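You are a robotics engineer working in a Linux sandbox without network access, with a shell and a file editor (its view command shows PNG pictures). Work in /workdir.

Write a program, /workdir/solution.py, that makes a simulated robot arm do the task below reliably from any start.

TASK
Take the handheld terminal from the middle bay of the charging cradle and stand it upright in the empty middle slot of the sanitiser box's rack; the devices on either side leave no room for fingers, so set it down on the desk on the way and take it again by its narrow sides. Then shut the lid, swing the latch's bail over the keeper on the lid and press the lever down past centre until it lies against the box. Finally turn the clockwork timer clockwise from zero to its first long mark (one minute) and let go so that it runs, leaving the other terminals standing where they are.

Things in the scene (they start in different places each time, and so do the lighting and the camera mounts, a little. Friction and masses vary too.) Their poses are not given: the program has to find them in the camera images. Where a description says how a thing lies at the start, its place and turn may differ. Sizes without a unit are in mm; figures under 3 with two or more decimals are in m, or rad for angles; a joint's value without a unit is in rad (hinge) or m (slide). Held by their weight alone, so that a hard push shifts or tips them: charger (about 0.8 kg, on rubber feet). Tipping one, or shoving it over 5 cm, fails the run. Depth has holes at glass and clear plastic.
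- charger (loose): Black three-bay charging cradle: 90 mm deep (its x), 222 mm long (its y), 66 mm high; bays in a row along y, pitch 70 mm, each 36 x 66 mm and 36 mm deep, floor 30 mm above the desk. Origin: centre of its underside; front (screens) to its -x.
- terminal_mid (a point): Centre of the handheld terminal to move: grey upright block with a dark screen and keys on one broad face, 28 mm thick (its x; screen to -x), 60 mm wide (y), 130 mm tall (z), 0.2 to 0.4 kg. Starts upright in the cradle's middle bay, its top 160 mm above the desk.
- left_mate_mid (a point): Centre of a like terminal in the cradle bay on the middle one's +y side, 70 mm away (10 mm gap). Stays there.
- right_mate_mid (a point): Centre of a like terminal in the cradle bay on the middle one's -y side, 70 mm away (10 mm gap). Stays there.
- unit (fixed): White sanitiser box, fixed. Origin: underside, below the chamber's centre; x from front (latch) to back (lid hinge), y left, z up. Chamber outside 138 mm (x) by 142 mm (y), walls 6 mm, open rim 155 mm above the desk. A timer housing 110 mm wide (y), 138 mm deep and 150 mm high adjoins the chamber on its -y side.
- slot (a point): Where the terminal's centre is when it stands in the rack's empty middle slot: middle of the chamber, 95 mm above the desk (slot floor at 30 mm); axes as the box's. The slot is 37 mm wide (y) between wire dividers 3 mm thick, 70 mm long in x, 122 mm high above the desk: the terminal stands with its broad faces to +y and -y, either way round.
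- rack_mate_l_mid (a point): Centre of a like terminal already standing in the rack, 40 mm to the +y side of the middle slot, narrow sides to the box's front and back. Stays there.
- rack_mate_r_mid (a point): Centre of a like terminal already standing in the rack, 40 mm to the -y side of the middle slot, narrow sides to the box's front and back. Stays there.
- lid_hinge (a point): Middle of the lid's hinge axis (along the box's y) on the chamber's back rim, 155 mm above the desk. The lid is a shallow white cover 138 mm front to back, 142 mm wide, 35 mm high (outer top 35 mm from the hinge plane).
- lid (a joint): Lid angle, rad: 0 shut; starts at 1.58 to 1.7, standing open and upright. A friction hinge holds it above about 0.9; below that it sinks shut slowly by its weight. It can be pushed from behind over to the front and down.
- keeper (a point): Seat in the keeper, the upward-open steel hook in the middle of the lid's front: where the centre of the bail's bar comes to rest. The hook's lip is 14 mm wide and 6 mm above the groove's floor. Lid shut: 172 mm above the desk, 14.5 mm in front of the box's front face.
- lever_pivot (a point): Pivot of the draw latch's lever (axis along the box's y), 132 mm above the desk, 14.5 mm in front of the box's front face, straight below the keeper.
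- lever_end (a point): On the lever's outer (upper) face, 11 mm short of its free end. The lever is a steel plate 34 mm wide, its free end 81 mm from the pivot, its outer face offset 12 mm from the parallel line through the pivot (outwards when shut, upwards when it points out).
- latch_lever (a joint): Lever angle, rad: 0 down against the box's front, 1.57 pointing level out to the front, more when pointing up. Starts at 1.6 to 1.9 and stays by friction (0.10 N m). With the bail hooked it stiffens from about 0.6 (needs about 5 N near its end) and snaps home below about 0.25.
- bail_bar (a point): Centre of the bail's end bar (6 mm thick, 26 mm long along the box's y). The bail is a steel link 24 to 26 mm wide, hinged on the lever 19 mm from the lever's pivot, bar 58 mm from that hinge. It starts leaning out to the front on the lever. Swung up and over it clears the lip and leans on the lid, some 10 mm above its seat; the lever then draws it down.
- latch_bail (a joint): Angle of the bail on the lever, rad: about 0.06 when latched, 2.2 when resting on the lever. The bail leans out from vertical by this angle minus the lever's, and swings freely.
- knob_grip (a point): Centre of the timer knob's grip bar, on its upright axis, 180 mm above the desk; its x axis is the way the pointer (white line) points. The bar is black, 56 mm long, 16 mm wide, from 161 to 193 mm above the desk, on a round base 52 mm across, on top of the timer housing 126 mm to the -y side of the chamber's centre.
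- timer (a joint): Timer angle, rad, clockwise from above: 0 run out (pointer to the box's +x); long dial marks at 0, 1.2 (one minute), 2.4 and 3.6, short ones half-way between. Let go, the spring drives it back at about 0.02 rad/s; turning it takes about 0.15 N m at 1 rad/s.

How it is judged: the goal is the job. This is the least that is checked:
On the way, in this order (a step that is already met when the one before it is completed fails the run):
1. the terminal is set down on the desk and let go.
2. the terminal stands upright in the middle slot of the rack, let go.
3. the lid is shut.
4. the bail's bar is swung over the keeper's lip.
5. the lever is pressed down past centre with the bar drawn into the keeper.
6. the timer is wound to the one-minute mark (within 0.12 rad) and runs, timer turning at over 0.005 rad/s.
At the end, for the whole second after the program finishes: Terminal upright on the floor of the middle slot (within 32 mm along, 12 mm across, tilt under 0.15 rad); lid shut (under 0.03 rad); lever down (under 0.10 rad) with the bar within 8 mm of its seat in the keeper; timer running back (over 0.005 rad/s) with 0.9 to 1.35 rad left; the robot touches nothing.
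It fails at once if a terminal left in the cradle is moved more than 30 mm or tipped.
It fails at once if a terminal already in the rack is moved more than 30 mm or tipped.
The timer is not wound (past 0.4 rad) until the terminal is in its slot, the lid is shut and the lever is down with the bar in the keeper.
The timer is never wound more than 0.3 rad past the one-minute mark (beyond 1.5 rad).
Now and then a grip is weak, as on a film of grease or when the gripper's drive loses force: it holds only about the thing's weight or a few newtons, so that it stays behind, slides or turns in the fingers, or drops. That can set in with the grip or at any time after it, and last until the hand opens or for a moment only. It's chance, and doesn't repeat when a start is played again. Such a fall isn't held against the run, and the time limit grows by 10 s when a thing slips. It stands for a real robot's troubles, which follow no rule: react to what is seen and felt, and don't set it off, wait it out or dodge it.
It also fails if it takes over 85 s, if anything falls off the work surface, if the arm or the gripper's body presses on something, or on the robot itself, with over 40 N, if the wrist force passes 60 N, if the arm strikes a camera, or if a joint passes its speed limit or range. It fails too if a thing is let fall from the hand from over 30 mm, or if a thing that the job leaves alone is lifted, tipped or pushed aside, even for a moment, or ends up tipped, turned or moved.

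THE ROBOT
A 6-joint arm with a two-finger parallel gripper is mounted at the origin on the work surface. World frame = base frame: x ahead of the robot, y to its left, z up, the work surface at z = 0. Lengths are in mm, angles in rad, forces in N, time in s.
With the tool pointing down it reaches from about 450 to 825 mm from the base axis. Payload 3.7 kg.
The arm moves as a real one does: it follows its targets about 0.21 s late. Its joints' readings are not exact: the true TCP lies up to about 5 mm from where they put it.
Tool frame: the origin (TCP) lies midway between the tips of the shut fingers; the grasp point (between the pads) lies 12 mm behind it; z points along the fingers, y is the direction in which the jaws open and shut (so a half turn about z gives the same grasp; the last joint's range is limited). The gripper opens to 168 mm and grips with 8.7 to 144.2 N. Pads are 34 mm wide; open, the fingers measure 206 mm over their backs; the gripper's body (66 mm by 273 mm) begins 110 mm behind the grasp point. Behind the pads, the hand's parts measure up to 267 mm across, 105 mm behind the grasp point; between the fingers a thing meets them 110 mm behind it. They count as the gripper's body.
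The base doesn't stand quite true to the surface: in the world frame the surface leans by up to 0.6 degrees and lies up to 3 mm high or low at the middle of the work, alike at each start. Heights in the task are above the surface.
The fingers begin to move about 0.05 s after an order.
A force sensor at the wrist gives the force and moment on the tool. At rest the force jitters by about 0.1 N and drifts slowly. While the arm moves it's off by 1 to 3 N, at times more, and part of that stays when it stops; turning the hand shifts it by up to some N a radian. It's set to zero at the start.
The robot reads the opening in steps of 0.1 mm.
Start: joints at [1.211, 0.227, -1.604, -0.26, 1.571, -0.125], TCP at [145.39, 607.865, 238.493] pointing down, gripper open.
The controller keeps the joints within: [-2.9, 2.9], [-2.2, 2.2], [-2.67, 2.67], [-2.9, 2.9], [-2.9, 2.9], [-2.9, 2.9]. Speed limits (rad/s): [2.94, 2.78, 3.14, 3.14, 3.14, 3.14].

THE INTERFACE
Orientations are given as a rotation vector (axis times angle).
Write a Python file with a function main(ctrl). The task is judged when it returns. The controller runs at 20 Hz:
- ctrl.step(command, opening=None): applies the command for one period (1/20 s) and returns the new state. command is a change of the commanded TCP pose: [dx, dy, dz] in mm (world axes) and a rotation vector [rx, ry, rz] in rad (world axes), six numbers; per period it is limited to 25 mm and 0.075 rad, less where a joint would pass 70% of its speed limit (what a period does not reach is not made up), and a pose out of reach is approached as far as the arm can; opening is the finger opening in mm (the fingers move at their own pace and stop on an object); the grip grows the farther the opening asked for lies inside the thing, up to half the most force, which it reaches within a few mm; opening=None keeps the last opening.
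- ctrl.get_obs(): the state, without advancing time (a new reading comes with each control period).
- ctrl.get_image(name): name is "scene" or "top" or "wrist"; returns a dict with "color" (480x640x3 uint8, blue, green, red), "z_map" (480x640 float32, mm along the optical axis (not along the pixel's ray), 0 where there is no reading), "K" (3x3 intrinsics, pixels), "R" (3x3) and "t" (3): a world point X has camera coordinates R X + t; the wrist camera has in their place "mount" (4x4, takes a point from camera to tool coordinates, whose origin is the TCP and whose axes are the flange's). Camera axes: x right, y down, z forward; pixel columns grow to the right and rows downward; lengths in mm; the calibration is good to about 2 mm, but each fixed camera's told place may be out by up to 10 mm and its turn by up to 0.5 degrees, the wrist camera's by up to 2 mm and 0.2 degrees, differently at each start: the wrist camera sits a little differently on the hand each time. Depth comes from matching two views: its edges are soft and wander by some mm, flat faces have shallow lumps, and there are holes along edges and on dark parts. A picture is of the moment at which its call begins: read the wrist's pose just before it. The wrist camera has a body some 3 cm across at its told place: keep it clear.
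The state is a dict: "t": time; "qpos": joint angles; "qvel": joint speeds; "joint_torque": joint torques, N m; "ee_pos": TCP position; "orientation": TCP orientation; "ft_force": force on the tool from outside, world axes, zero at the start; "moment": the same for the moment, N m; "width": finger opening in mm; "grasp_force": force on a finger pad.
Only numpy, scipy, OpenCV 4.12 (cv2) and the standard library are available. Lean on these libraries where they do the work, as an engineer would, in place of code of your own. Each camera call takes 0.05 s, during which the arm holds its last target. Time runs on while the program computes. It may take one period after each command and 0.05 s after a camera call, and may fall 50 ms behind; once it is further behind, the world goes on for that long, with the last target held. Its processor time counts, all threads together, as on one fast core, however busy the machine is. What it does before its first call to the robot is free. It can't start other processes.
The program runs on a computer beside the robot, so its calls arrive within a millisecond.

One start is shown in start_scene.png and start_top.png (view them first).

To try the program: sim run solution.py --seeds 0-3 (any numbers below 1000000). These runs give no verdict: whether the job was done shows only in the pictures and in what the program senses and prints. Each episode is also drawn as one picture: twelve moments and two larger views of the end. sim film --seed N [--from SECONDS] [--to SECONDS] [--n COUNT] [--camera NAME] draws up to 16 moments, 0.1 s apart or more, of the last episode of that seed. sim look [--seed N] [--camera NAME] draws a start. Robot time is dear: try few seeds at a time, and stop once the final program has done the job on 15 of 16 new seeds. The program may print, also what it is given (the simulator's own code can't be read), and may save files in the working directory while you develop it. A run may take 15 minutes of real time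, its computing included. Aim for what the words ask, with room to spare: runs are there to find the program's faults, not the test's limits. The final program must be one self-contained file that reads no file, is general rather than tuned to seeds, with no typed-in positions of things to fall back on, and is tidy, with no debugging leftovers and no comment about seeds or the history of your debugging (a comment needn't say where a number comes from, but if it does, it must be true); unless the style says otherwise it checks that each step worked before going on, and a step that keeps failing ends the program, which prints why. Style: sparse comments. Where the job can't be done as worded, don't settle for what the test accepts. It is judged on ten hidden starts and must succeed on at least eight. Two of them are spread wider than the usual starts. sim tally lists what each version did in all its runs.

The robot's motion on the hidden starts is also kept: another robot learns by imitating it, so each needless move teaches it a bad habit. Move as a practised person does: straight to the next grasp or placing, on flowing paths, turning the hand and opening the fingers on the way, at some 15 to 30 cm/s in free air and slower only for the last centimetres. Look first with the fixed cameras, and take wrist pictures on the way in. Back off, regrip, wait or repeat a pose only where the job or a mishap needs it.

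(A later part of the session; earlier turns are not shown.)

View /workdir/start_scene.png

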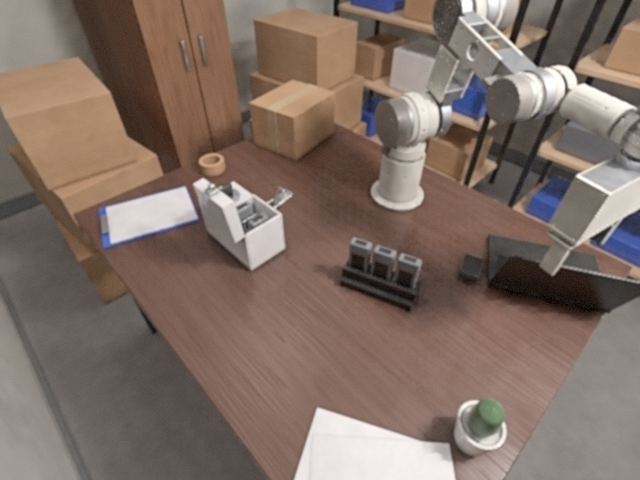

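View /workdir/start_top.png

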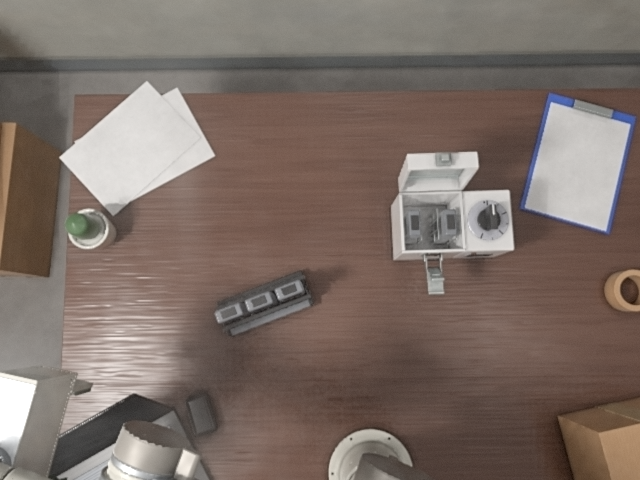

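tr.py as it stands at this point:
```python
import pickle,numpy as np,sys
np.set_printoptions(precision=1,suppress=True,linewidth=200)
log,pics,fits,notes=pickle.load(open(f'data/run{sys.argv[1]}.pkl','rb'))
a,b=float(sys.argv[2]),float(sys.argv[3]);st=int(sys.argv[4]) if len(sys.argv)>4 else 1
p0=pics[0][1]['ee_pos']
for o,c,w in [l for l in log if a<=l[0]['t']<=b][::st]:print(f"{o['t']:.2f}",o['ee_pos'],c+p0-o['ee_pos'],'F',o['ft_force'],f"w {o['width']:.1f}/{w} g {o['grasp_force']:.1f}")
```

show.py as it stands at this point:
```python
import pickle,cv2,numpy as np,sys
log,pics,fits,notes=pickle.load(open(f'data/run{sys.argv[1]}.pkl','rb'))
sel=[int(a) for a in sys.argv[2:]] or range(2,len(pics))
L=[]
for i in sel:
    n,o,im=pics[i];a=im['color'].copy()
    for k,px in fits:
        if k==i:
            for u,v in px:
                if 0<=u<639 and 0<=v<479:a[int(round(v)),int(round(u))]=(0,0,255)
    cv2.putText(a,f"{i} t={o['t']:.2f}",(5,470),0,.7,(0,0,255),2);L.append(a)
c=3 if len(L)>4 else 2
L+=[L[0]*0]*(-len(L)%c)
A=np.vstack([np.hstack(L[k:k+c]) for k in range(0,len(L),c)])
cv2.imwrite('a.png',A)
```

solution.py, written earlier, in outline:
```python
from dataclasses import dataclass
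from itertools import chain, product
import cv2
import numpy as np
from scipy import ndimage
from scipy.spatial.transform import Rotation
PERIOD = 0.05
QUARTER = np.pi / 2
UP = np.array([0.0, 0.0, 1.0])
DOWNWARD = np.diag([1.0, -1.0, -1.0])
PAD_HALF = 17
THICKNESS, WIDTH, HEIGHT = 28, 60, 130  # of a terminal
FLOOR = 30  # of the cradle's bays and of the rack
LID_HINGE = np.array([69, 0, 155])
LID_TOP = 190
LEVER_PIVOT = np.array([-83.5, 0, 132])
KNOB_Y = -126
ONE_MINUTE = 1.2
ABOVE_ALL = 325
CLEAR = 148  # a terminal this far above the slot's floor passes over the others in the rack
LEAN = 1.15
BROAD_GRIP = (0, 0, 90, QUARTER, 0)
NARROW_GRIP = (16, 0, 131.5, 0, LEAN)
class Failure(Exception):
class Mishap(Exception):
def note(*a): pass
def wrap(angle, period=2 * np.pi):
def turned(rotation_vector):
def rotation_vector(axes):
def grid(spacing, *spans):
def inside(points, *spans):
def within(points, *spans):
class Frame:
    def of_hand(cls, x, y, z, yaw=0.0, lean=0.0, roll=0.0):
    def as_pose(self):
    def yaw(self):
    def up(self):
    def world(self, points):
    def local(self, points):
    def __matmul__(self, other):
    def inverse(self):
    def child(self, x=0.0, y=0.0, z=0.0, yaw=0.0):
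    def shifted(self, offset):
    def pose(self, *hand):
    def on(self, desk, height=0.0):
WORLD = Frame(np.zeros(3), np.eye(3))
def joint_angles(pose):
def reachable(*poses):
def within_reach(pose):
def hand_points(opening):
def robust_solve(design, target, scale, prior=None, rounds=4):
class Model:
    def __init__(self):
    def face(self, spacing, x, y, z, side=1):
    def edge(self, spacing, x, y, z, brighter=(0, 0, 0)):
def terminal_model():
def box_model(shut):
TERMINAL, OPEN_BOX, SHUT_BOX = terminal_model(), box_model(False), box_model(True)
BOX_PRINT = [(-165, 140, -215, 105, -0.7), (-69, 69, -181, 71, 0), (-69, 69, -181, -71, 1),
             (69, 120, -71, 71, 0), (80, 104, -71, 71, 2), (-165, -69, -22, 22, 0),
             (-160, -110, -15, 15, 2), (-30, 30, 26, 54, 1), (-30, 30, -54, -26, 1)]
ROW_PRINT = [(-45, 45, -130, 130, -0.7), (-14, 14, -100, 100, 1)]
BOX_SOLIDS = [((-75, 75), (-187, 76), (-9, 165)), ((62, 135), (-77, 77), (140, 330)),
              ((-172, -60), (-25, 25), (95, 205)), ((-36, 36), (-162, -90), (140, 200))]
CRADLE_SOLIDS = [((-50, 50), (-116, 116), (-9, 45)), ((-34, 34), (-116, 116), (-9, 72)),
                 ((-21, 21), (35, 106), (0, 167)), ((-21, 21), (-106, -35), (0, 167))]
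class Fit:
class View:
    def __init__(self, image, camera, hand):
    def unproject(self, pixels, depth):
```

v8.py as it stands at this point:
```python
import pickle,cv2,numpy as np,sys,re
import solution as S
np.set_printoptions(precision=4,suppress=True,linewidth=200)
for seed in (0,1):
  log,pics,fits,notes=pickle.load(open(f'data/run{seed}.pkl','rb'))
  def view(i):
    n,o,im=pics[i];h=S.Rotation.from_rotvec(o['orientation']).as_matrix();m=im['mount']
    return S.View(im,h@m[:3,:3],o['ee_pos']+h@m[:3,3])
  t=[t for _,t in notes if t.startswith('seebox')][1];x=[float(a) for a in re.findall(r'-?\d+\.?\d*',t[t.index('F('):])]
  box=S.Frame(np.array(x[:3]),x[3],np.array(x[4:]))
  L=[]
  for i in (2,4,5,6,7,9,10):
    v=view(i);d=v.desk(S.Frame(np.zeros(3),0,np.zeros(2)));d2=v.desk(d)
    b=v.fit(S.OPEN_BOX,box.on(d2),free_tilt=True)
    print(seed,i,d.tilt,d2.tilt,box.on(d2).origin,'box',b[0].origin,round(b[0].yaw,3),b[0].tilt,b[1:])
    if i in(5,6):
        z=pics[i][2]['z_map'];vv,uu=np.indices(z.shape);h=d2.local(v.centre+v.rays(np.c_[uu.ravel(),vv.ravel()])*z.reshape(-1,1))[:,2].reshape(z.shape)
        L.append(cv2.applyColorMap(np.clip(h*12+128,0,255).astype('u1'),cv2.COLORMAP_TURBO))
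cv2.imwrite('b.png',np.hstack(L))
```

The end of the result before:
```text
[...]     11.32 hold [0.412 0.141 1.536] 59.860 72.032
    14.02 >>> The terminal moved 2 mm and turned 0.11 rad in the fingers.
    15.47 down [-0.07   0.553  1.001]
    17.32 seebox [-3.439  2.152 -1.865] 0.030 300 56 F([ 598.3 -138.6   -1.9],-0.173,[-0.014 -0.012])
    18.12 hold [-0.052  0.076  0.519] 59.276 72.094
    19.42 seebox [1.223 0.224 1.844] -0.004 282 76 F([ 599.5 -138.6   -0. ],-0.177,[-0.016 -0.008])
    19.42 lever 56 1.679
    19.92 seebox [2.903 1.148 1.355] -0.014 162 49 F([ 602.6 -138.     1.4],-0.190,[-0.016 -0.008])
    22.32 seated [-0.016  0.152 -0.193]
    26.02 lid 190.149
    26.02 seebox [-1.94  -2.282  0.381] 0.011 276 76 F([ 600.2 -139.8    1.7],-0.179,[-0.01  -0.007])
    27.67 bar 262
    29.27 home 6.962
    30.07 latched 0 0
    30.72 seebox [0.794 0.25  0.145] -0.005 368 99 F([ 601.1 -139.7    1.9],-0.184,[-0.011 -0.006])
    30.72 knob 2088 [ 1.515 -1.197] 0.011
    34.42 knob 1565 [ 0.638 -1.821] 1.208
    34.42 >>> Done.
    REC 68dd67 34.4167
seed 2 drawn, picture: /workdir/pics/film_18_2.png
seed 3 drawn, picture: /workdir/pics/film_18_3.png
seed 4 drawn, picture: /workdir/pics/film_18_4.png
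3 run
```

```bash
cd /workdir; cat > an.py <<'E'
import pickle,cv2,numpy as np,sys,re
import solution as S
np.set_printoptions(precision=1,suppress=True,linewidth=200)
for seed in sys.argv[1:]:
  log,pics,fits,notes=pickle.load(open(f'data/run{seed}.pkl','rb'))
  F=np.array([np.linalg.norm(l[0]['ft_force']) for l in log]);T=np.array([l[0]['t'] for l in log])
  print(seed,[(round(T[i],2),round(F[i])) for i in range(len(F)) if F[i]>8.5 and F[i]==F[max(0,i-10):i+10].max()].__repr__().replace('np.float64',''))
  ts=[t for t,n in notes if n.startswith('seated')]
  if not ts:continue
  n,o,im=[p for p in pics if p[1]['t']>ts[-1]][0];h=S.Frame(o['ee_pos'],S.turned(o['orientation']));m=im['mount'];v=S.View(im,h@S.Frame(m[:3,3],m[:3,:3]),h)
  t=[n for t,n in notes if n.startswith('seebox') and t<ts[-1]][-1];x=[float(a) for a in re.findall(r'-?\d+\.?\d*',t[t.index('F('):])]
  box=S.Frame(np.array(x[:3]),S.turned([-x[5],x[4],0])@S.turned([0,0,x[3]]))
  r=[v.fit(S.TERMINAL,box.child(0,y,30,-np.pi/2)) for y in(0,-40,40)]
  print('   ',[(box.local(f.frame.world([0,0,130])),round(float(f.frame.yaw-box.yaw+np.pi/2),3),int(f.edges)) for f in r])
E
python3 an.py 2 3 4; python3 tr.py 4 4.6 6.6 2; python3 tr.py 3 25 27.5 2;python3 tr.py 3 15.7 16.3; python3 show.py 4
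```

View /workdir/a.png

```text
2 [((11.65), 9), ((34.1), 20), ((35.2), 14)]
    [(array([  0. ,  -0.6, 158.9]), 0.0, 38), (array([ -2.6, -41.1, 159. ]), 0.007, 38), (array([ -2.7,  38.6, 158.9]), 0.001, 23)]
3 [((4.6), 10), ((8.3), 13), ((11.4), 9), ((25.6), 39), ((26.2), 22), ((27.15), 15)]
    [(array([  0.1,  -0.8, 160.7]), 0.006, 38), (array([  1.9, -40.6, 160.6]), 0.002, 38), (array([ -5.5,  38.8, 160.6]), 0.004, 23)]
4 [((4.77), 12), ((32.02), 26), ((32.62), 24), ((33.57), 18)]
    [(array([  0.5,  -2.1, 159.8]), 0.004, 38), (array([ -1.6, -43.6, 159.8]), 0.021, 38), (array([ -1.1,  35.6, 159.8]), 0.012, 21)]
4.62 [539.2 223.7 126. ] [-0.6 -0.6 -2.2] F [ 0.5  0.  -0.1] w 33.1/20.000000000000004 g 0.0
4.72 [539.4 223.7 125.7] [-0.7 -0.6 -1.9] F [-3.5 -0.8  9.6] w 27.7/20.000000000000004 g 72.1
4.82 [539.4 223.7 125.7] [-0.8 -0.6  4.8] F [-4.5 -1.  10.8] w 27.7/20.000000000000004 g 72.1
4.92 [538.  223.3 125.7] [ 0.3 -0.3 20.9] F [ 0.9  0.2 -4.4] w 27.9/20.000000000000004 g 38.6
5.02 [536.  222.7 131.2] [ 2.2  0.2 34.4] F [ 0.1 -0.3 -6.3] w 27.9/20.000000000000004 g 36.5
5.12 [536.8 222.9 146.4] [ 1.1 -0.1 35. ] F [ 0.8 -0.3 -4.7] w 27.9/20.000000000000004 g 36.5
5.22 [538.  223.1 164.5] [-0.1 -0.4 23.2] F [ 1.4 -0.2 -2.8] w 27.9/20.000000000000004 g 36.5
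5.37 [539.  223.4 183.3] [11.4  5.9  4.6] F [-1.2 -0.  -1.3] w 27.9/20.000000000000004 g 36.5
5.47 [542.9 224.8 188. ] [24.4 13.1  0.2] F [-2.3 -1.8 -3. ] w 27.9/20.000000000000004 g 36.5
5.57 [554.2 230.1 190. ] [30.4 16.7 -1.6] F [-0.1 -0.3 -1.8] w 27.9/20.000000000000004 g 36.5
5.67 [568.7 237.7 189.4] [29.8 14.7 -1. ] F [ 0.7 -0.7 -2.5] w 27.9/20.000000000000004 g 36.5
5.77 [583.4 245.1 187.9] [22.1  6.4 -0. ] F [ 1.4  0.2 -2.5] w 27.9/20.000000000000004 g 36.5
5.87 [595.  249.3 186.3] [16.8 -1.7  0.8] F [ 1.7 -0.5 -3.7] w 27.9/20.000000000000004 g 36.5
5.97 [603.  249.9 185.5] [17.1 -7.4  0.5] F [ 0.7  0.4 -4.3] w 27.9/20.000000000000004 g 36.5
6.07 [611.  247.5 185.8] [ 19.1 -11.   -1.1] F [ 0.5  0.5 -3.2] w 27.9/20.000000000000004 g 36.5
6.17 [620.1 243.1 185.9] [ 21.2 -13.4  -2.7] F [-0.1  0.3 -0.9] w 31.0/34.0 g 0.0
6.27 [630.4 237.3 185.2] [ 23.2 -15.2  -3.6] F [-0.7 -0.3 -0.3] w 33.6/34.0 g 0.0
6.37 [641.5 230.6 183.7] [ 25.  -16.4  -3.8] F [-0.6  0.4 -0.3] w 34.0/20.000000000000004 g 0.0
6.47 [653.6 223.2 182. ] [ 26.2 -17.1  -3.9] F [-0.7 -1.2 -1.2] w 24.7/20.000000000000004 g 0.0
6.57 [666.5 215.3 180.3] [ 0.2 -0.4 -0.1] F [ 0.8  0.9 -0.2] w 20.6/20.000000000000004 g 0.0
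25.00 [ 570.2 -293.5  185.8] [  0.5   0.  -13.5] F [ 0.2  0.6 -0.8] w 40.0/40 g 0.0
25.10 [ 570.1 -293.2  177.8] [ 0.6 -0.2 -5.6] F [ 0.2  0.2 -1.5] w 40.0/40 g 0.0
25.20 [ 570.6 -293.4  175.2] [ 0.1 -0.  -3. ] F [-0.  -0.1 -0.4] w 40.0/40 g 0.0
25.30 [ 571.  -293.6  174.8] [-0.3  0.2 -2.6] F [ 0.2 -0.3 -0. ] w 40.0/40 g 0.0
25.40 [ 571.1 -293.6  174.4] [-0.4  0.1 -2.1] F [ 0.1 -0.1 -0. ] w 40.0/8 g 0.0
25.50 [ 571.  -293.5  173.7] [-0.3  0.  -1.5] F [ 0.  -0.4 -0.3] w 30.4/8 g 0.0
25.60 [ 570.6 -294.8  173.7] [ 0.1  1.3 -1.4] F [ 14.4 -31.9 -16.1] w 15.8/8 g 54.3
25.70 [ 570.8 -294.9  173.5] [ 0.4  0.6 -1.3] F [  5.1 -11.    0.9] w 15.8/8 g 71.9
25.80 [ 570.9 -294.9  173.5] [ 0.5  0.2 -1.3] F [ 0.  -7.4  3.4] w 15.8/8 g 71.9
25.90 [ 571.  -295.   173.4] [ 0.3  0.  -1.2] F [-8.7 -2.1 11.9] w 15.8/8 g 71.9
26.00 [ 571.  -295.   173.4] [-0.2 -0.  -1.2] F [-11.4   0.4  13.5] w 15.8/8 g 71.9
26.10 [ 571.  -295.   173.4] [-0.6  0.  -1.2] F [-9.6  0.9 11. ] w 15.8/8 g 72.0
26.20 [ 571.1 -295.   173.4] [-1.1  0.1 -1.2] F [-12.8   3.6  17.8] w 15.8/8 g 72.0
26.30 [ 571.  -294.9  173.4] [-1.5  0.1 -1.2] F [-5.1 -0.  10.9] w 15.8/8 g 72.0
26.40 [ 570.9 -294.9  173.4] [-1.5  0.  -1.2] F [ 1.9 -3.   5.6] w 15.8/8 g 72.0
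26.50 [ 570.9 -294.8  173.5] [-1.4 -0.1 -1.3] F [ 4.9 -4.   2.4] w 15.8/8 g 72.0
26.60 [ 570.9 -294.8  173.5] [-1.2 -0.3 -1.3] F [ 6.3 -5.   3. ] w 15.8/8 g 72.0
26.70 [ 570.9 -294.7  173.5] [-1.  -0.5 -1.3] F [ 6.4 -4.5  0.6] w 15.8/8 g 72.0
26.80 [ 571.  -294.7  173.5] [-0.8 -0.8 -1.3] F [ 9.4 -5.9 -2.8] w 15.8/8 g 72.0
26.90 [ 571.  -294.7  173.5] [-0.5 -1.  -1.3] F [ 5.6 -4.2  1.9] w 15.8/8 g 72.0
27.00 [ 571.2 -294.7  173.4] [-0.5 -1.  -1.2] F [-3.   1.2  9.2] w 15.8/8 g 72.0
27.10 [ 571.2 -294.8  173.4] [-0.7 -0.9 -1.2] F [-6.7  3.7 11.5] w 15.8/8 g 72.0
27.20 [ 571.2 -294.8  173.4] [-1.  -0.8 -1.2] F [-7.6  3.7 11.7] w 15.8/8 g 72.0
27.30 [ 571.2 -294.8  173.4] [-1.3 -0.6 -1.2] F [-7.2  3.8 11.7] w 15.8/38 g 72.0
27.40 [ 570.8 -295.2  173.2] [-0.9 -0.2 -1. ] F [-0.1 -0.4 -0.1] w 25.4/38 g 0.0
27.50 [ 570.5 -295.2  173. ] [-0.6 -0.2  6. ] F [-0.1 -0.5 -0.4] w 36.1/38 g 0.0
15.70 [ 569.8 -182.3  165.7] [-0.1 -0.2 -2.9] F [ 0.2 -0.4 -2.1] w 59.1/52.0 g 72.1
15.75 [ 569.7 -182.3  165.1] [-0.1 -0.2 -2.7] F [-0.1 -0.4 -2.1] w 59.1/52.0 g 72.1
15.80 [ 569.7 -182.3  164.5] [ 0.  -0.2 -2.5] F [-0.  -0.3 -2.3] w 59.1/52.0 g 72.1
15.85 [ 569.6 -182.3  163.9] [ 0.1 -0.2 -2.3] F [-0.3 -0.4 -2.4] w 59.1/52.0 g 72.1
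15.90 [ 569.6 -182.3  163.4] [ 0.2 -0.1 -2.2] F [-1.5 -0.4  0.7] w 59.1/52.0 g 72.1
15.95 [ 569.6 -182.5  163.4] [ 0.1  0.  -2.6] F [-1.  -0.2  1.8] w 59.1/52.0 g 72.1
16.00 [ 569.7 -182.6  163.4] [ 0.1  0.2 -3. ] F [-1.7 -0.1  3.6] w 59.1/52.0 g 72.1
16.05 [ 569.8 -182.7  163.4] [-0.2  0.1  0. ] F [-2.4  0.   5.2] w 59.1/76 g 72.1
16.10 [ 569.8 -182.6  162.8] [-0.2 -0.   0.6] F [-0.7 -0.3 -0.9] w 62.6/76 g 0.0
16.15 [ 569.8 -182.4  162.4] [-0.1 -0.2  1. ] F [-0.2 -0.2  0. ] w 68.8/76 g 0.0
16.20 [ 569.7 -182.4  162.4] [-0.1  0.9  2.5] F [-0.4 -0.4 -0.2] w 73.4/76 g 0.0
16.25 [ 569.6 -182.4  162.6] [-0.2  3.7  6.3] F [-0.2 -0.6  0.3] w 75.2/76 g 0.0
16.30 [ 569.4 -182.2  163. ] [-0.1  7.9 12. ] F [-0.1 -1.   0.3] w 75.6/76 g 0.0
```

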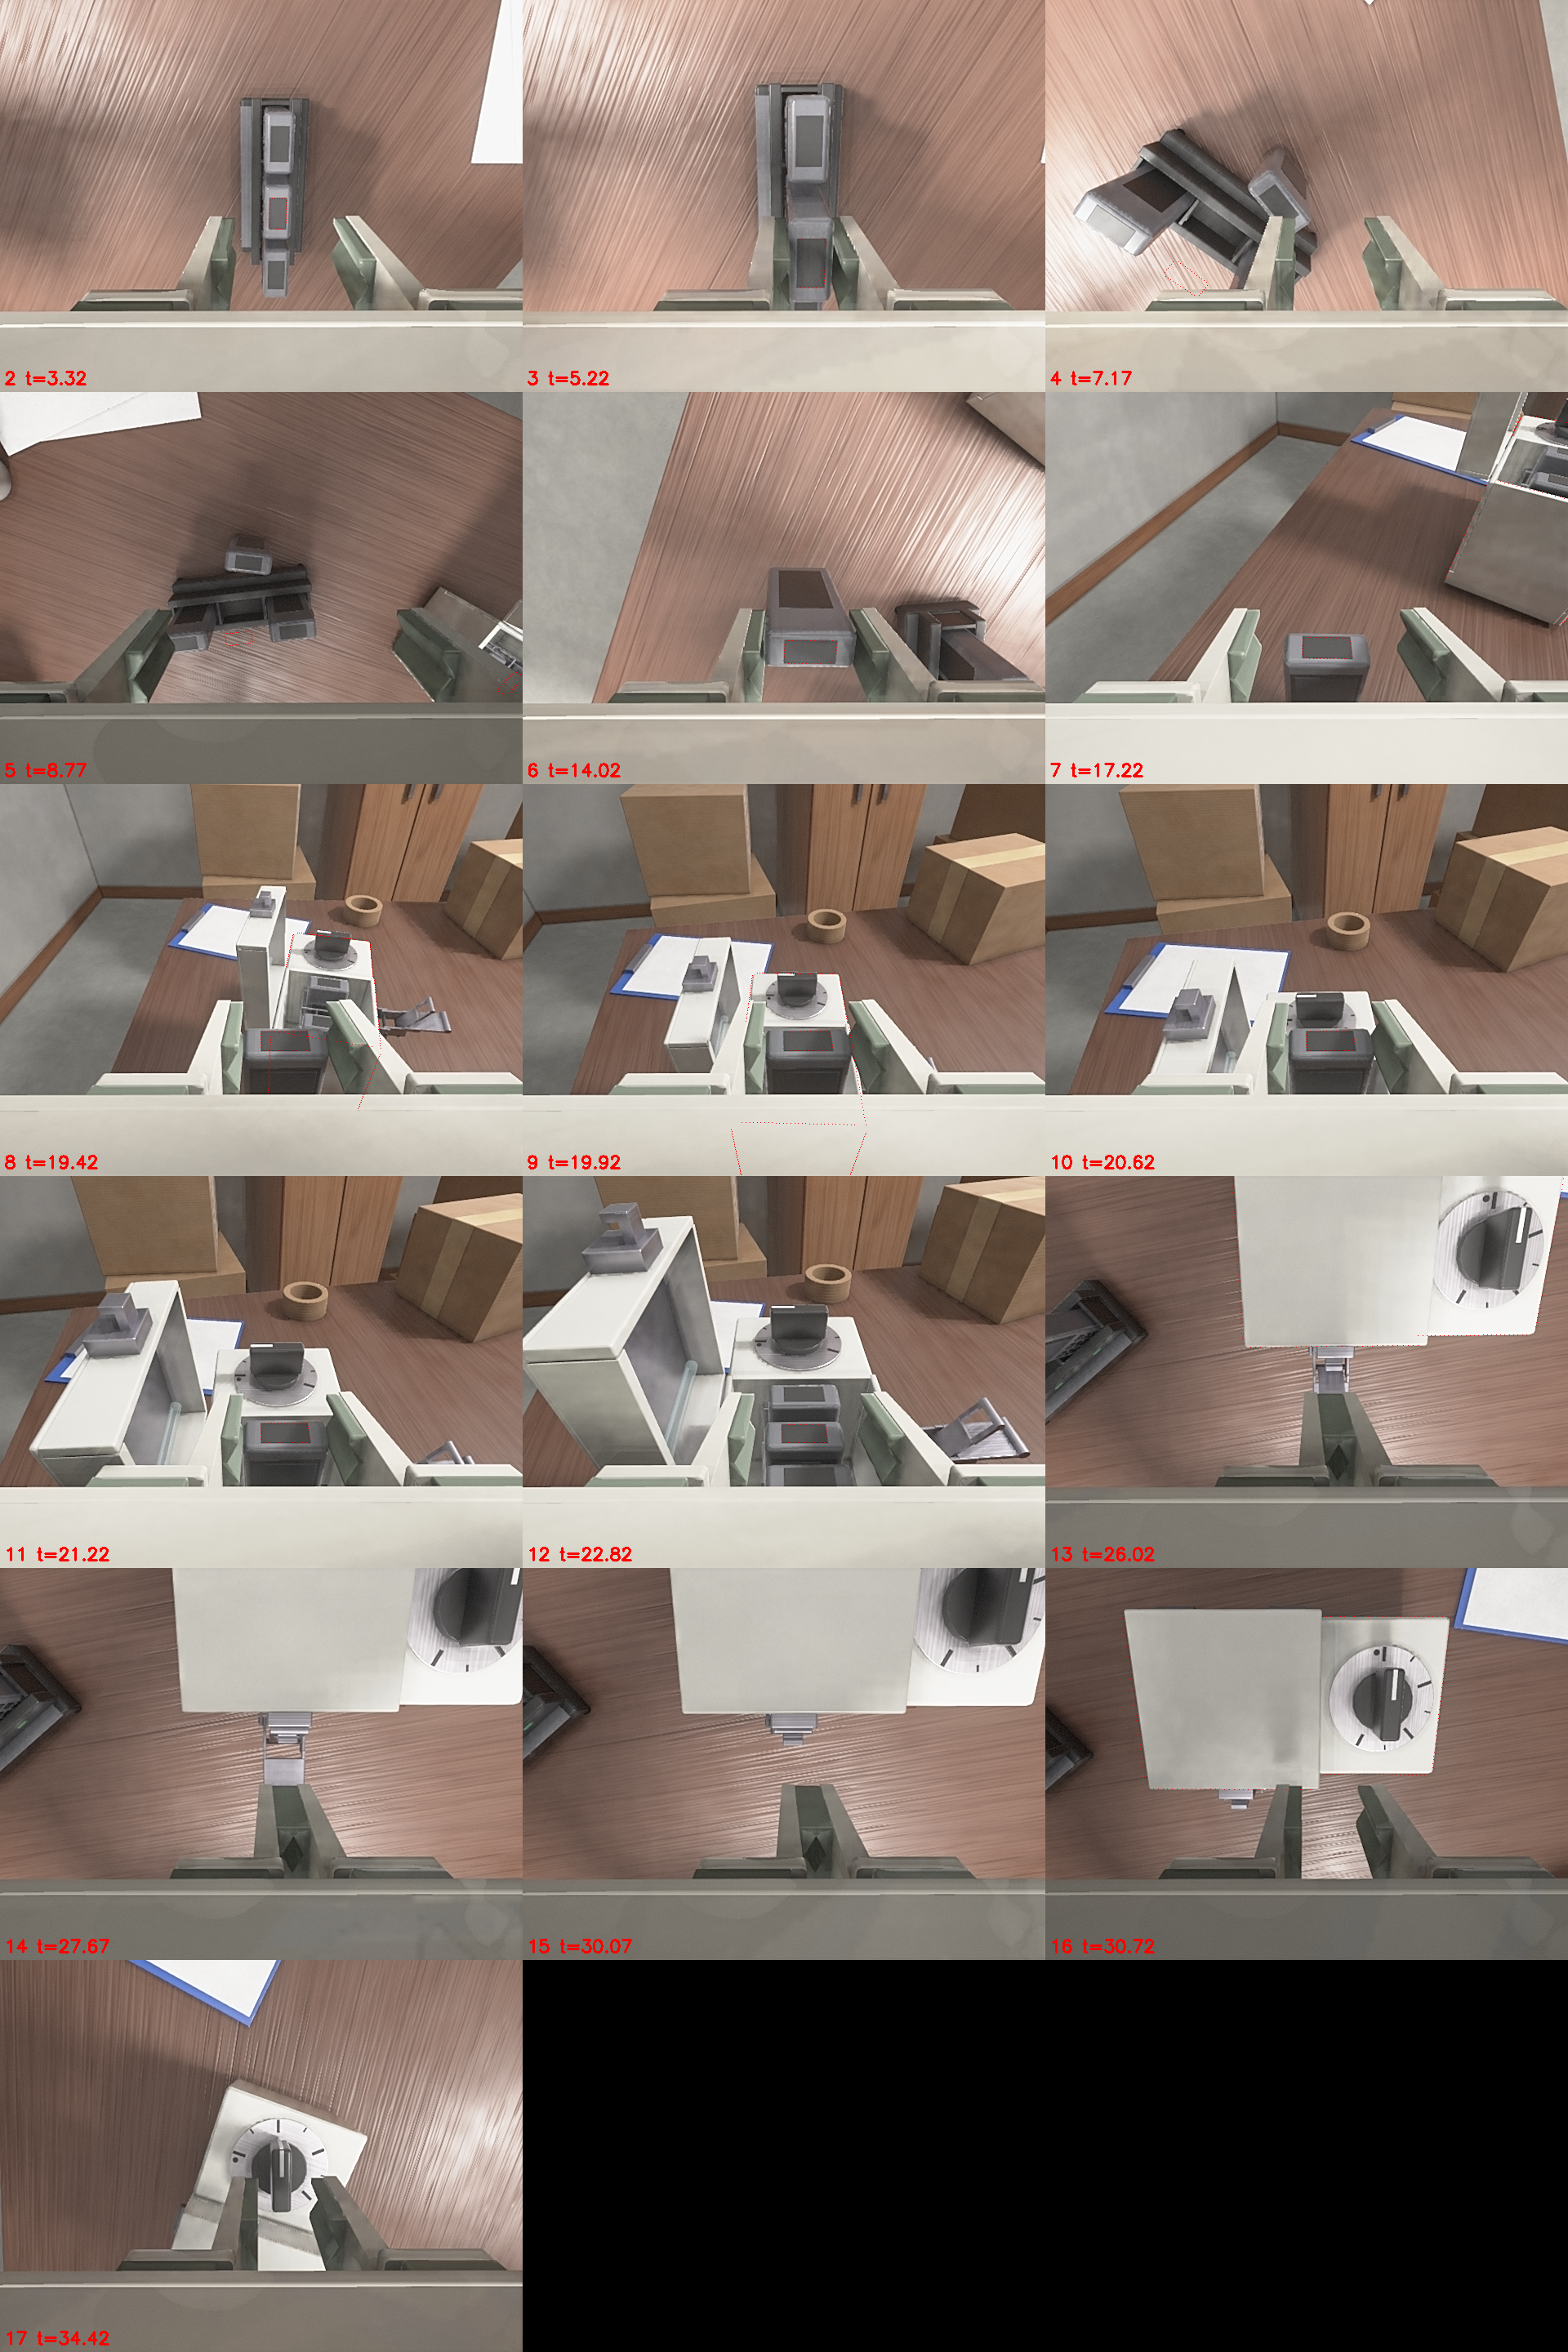

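```bash
cd /workdir; cat > v10.py <<'E'
import pickle,cv2,numpy as np,sys,re
import solution as S
np.set_printoptions(precision=1,suppress=True,linewidth=220)
def parts(shut):
    P=[]
    class M(S.Model):
        def face(s,*a):m=S.Model();m.face(*a);m.edge(4,0,0,(0,1));P.append(('f',a[1:4],m))
        def edge(s,*a):m=S.Model();m.edge(*a);P.append(('e',a[1:4],m))
    o=S.Model;S.Model_=o
    m=M();src=S.box_model.__code__
    import types;types.FunctionType(src,{**S.__dict__,'Model':lambda:m})(shut)
    if not shut:
        for y in(40,-40):
            for s in(1,-1):m.edge(2,(-8,8),y+8.5*s,160,(0,s,0))
    else:
        m.edge(2,(-24,24),-118,193);m.edge(2,(-24,24),-134,193);m.edge(4,69,(-65,65),190);m.edge(4,(-62,62),-71,190)
    return P
class C:
    def __init__(s,p):s.p=p
    def get_obs(s):return s.p[1]
    def get_image(s,n):return s.p[2]
rows={}
for seed in (0,1,2,3,4):
  log,pics,fits,notes=pickle.load(open(f'data/run{seed}.pkl','rb'))
  arm=S.Arm(C(pics[1]));arm.calibrate_camera()
  sb=[(t,n) for t,n in notes if n.startswith('seebox')]
  tl=[t for t,n in notes if 'lid' in n][0]
  for k,(t,n) in enumerate(sb):
    p=[p for p in pics if p[1]['t']<=t+.01][-1];arm.ctrl=C(p);v=arm.look();x=[float(a) for a in re.findall(r'-?\d+\.?\d*',n[n.index('F('):])]
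    d=v.desk(S.WORLD);shut=t>=tl;box=S.WORLD.child(*x[:4]).on(d);box=v.fit(S.box_model(shut),box,(3,2,2)).frame
    r=[]
    for kind,a,m in parts(shut):
        pts,nn,off=(v.face_matches if kind=='f' else v.edge_matches)(m,box,3)
        if kind=='e' and len(off):
            ax=[i for i in(0,1) if np.ndim(a[i])==0][0];off=off/nn[:,ax]
        r.append(f'{np.median(off):5.1f}' if len(off)>6 else '    .')
    rows.setdefault(shut,[]).append(f'{seed} {str(box.local(v.hand.origin).round()):20}'+' '.join(r)+f' z{d.local(box.origin)[2]:5.1f}')
for s in rows:
    print([(i,k,a) for i,(k,a,m) in enumerate(parts(s))]);print(' '*22+' '.join(f'{i:5}' for i in range(len(parts(s)))));print('\n'.join(rows[s]))
E
python3 v10.py
```

```text
[(0, 'f', ((-60, 60), 71, (20, 145))), (1, 'f', (-69, (-170, -30), (60, 140))), (2, 'f', (-69, (30, 62), (20, 140))), (3, 'f', ((50, 62), (-174, -80), 150)), (4, 'f', ((-62, -50), (-174, -80), 150)), (5, 'e', ((-62, 62), -181, 150)), (6, 'e', (69, (-174, -78), 150)), (7, 'e', (-69, (-174, -78), 150)), (8, 'f', ((-56, 56), -65, (125, 148))), (9, 'f', ((88, 100), 71, (170, 280))), (10, 'e', (-69, (-65, 65), 155)), (11, 'e', ((-58, 58), 65, 155)), (12, 'e', (69, 71, (15, 150))), (13, 'e', (-69, 71, (15, 150))), (14, 'e', ((-8, 8), 48.5, 160)), (15, 'e', ((-8, 8), 31.5, 160)), (16, 'e', ((-8, 8), -31.5, 160)), (17, 'e', ((-8, 8), -48.5, 160))]
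                          0     1     2     3     4     5     6     7     8     9    10    11    12    13    14    15    16    17
0 [-68. 178. 129.]      0.0     .     .  -0.2   0.4   4.2  -2.2   0.2   0.5   0.1   0.2   0.0  -1.3   0.1   1.1   0.2   1.2  -0.8 z -0.9
0 [-55. 167. 250.]      0.0     .     .  -0.0   0.6   4.1  -1.1   0.8   0.6  -0.1   0.3   0.5  -0.8     .     .   1.0   1.3   1.9 z -0.7
0 [ -6.  79. 310.]        .     .     .   0.7  -0.5     .  -2.6   0.3   1.6  -1.9  -0.6     .     .     .     .     .     .     . z -0.2
1 [-35. 204. 129.]     -0.0     .     .   0.3   0.0   3.2  -1.1   0.1  -1.0   0.3   0.3   0.3  -0.2   0.4   1.4   0.3   0.9  -1.0 z  0.6
1 [-28. 197. 245.]     -0.0     .     .   0.0   0.1     .  -0.5   0.0  -0.9   0.2   0.4  -0.0  -0.1     .   0.7  -0.0   0.2  -0.6 z  0.0
2 [-66. 173. 129.]      0.1     .     .   0.5  -0.2   1.4  -1.6   0.1  -0.1   0.1   0.0  -0.7  -0.9   0.2   0.3  -1.1  -0.1  -2.0 z -0.8
2 [-55. 162. 250.]      0.5     .     .   0.2  -0.3   2.6  -2.1   0.6  -0.1   0.0   0.2  -0.5  -1.0   0.2     .  -4.2   0.9   0.3 z  0.3
2 [-48. 158. 152.]      0.0     .     .  -0.3   0.9   3.9  -2.2   0.4   0.0  -0.1   0.1   0.1  -1.2   0.1   0.9  -0.7   1.1  -0.6 z -0.7
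2 [-47. 157. 222.]      0.4     .     .  -0.3   0.2   1.5  -2.0   0.5   0.7   0.0   0.2  -1.3  -0.9   0.4  -0.0  -2.3  -0.0  -1.0 z -0.5
2 [ -6.  63. 309.]        .     .     .   1.5  -0.1   1.3  -2.0   0.3     .  -0.9  -1.1     .     .     .     .     .     .     . z -0.8
3 [-111.  395.  130.]   0.0     .     .     .   0.4     .     .     .   0.3   0.1  -0.3   0.4  -0.5   0.6   2.4   2.7     .     . z -0.3
3 [-28. 178. 311.]        .     .     .   0.1   0.1   2.9  -1.2   0.8   0.1  -0.1  -0.2     .     .     .     .   0.6   0.5   0.3 z -0.6
3 [ -4.  61. 313.]        .     .     .   1.1  -0.2   1.6     .   0.1     .     .  -0.3     .     .     .     .     .     .     . z -0.8
4 [122. 307. 128.]      0.0     .     .   0.0     .   2.9     .     .  -0.6   0.1     .  -1.0  -0.0     .     .     .     .     . z -0.7
4 [ 44. 183. 309.]      1.0     .     .  -0.4   0.8   2.2  -0.4   0.5   0.1  -0.1  -0.2     .     .     .     .     .   0.1   0.9 z -0.3
4 [ -5.  60. 312.]        .     .     .   0.5  -0.3   0.2  -0.3   0.2     .  -2.2     .     .     .     .     .     .     .     . z -0.2
[(0, 'f', ((-60, 60), 71, (20, 145))), (1, 'f', (-69, (-170, -30), (60, 140))), (2, 'f', (-69, (30, 62), (20, 140))), (3, 'f', ((50, 62), (-174, -80), 150)), (4, 'f', ((-62, -50), (-174, -80), 150)), (5, 'e', ((-62, 62), -181, 150)), (6, 'e', (69, (-174, -78), 150)), (7, 'e', (-69, (-174, -78), 150)), (8, 'f', ((-58, 58), (-60, 60), 190)), (9, 'e', (-69, (-65, 65), 190)), (10, 'e', ((-62, 62), 71, 190)), (11, 'e', ((-24, 24), -118, 193)), (12, 'e', ((-24, 24), -134, 193)), (13, 'e', (69, (-65, 65), 190)), (14, 'e', ((-62, 62), -71, 190))]
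                          0     1     2     3     4     5     6     7     8     9    10    11    12    13    14
0 [-116.    2.  222.]     .     .     .   0.5   0.1   0.0     .  -0.0  -0.2   0.0     .  -0.6  -0.6     .  -0.9 z -0.6
1 [-118.    3.  219.]     .     .     .   0.1   0.1   1.1     .   0.0   0.2  -0.0  -0.3  -2.1   1.0     .   0.6 z  0.6
1 [-64. -81. 225.]        .     .     .   0.0   0.1   0.6  -0.5   0.5   0.1  -0.0  -0.8  -0.7   0.1  -0.8   0.3 z  0.5
2 [-113.    3.  219.]     .     .     .   0.1   0.2   0.0     .   0.0  -0.2  -0.1     .  -1.4  -0.2     .  -1.0 z -0.4
2 [-71. -77. 225.]        .     .     .   0.0   0.0   0.0  -1.4   0.2  -0.1  -0.0     .  -2.0  -0.4  -1.0  -0.9 z -0.5
3 [-112.    2.  218.]     .     .     .   0.1  -0.0  -0.0     .   0.1  -0.0   0.0     .  -1.4  -0.8     .  -1.2 z -0.4
3 [-68. -79. 226.]        .     .     .   0.0   0.0  -0.1  -0.5   1.5  -0.0   0.0     .  -1.3  -0.8  -1.2  -1.0 z -0.6
4 [-113.    5.  219.]     .     .     .   0.0   0.1   0.2     .  -0.0  -0.1  -0.1  -1.8  -3.0   0.3     .  -0.6 z  0.2
4 [-68. -78. 226.]        .     .     .  -0.1   0.1   0.0  -0.3   1.1   0.0   0.1     .  -2.0  -0.3  -0.9  -1.0 z -0.1
```

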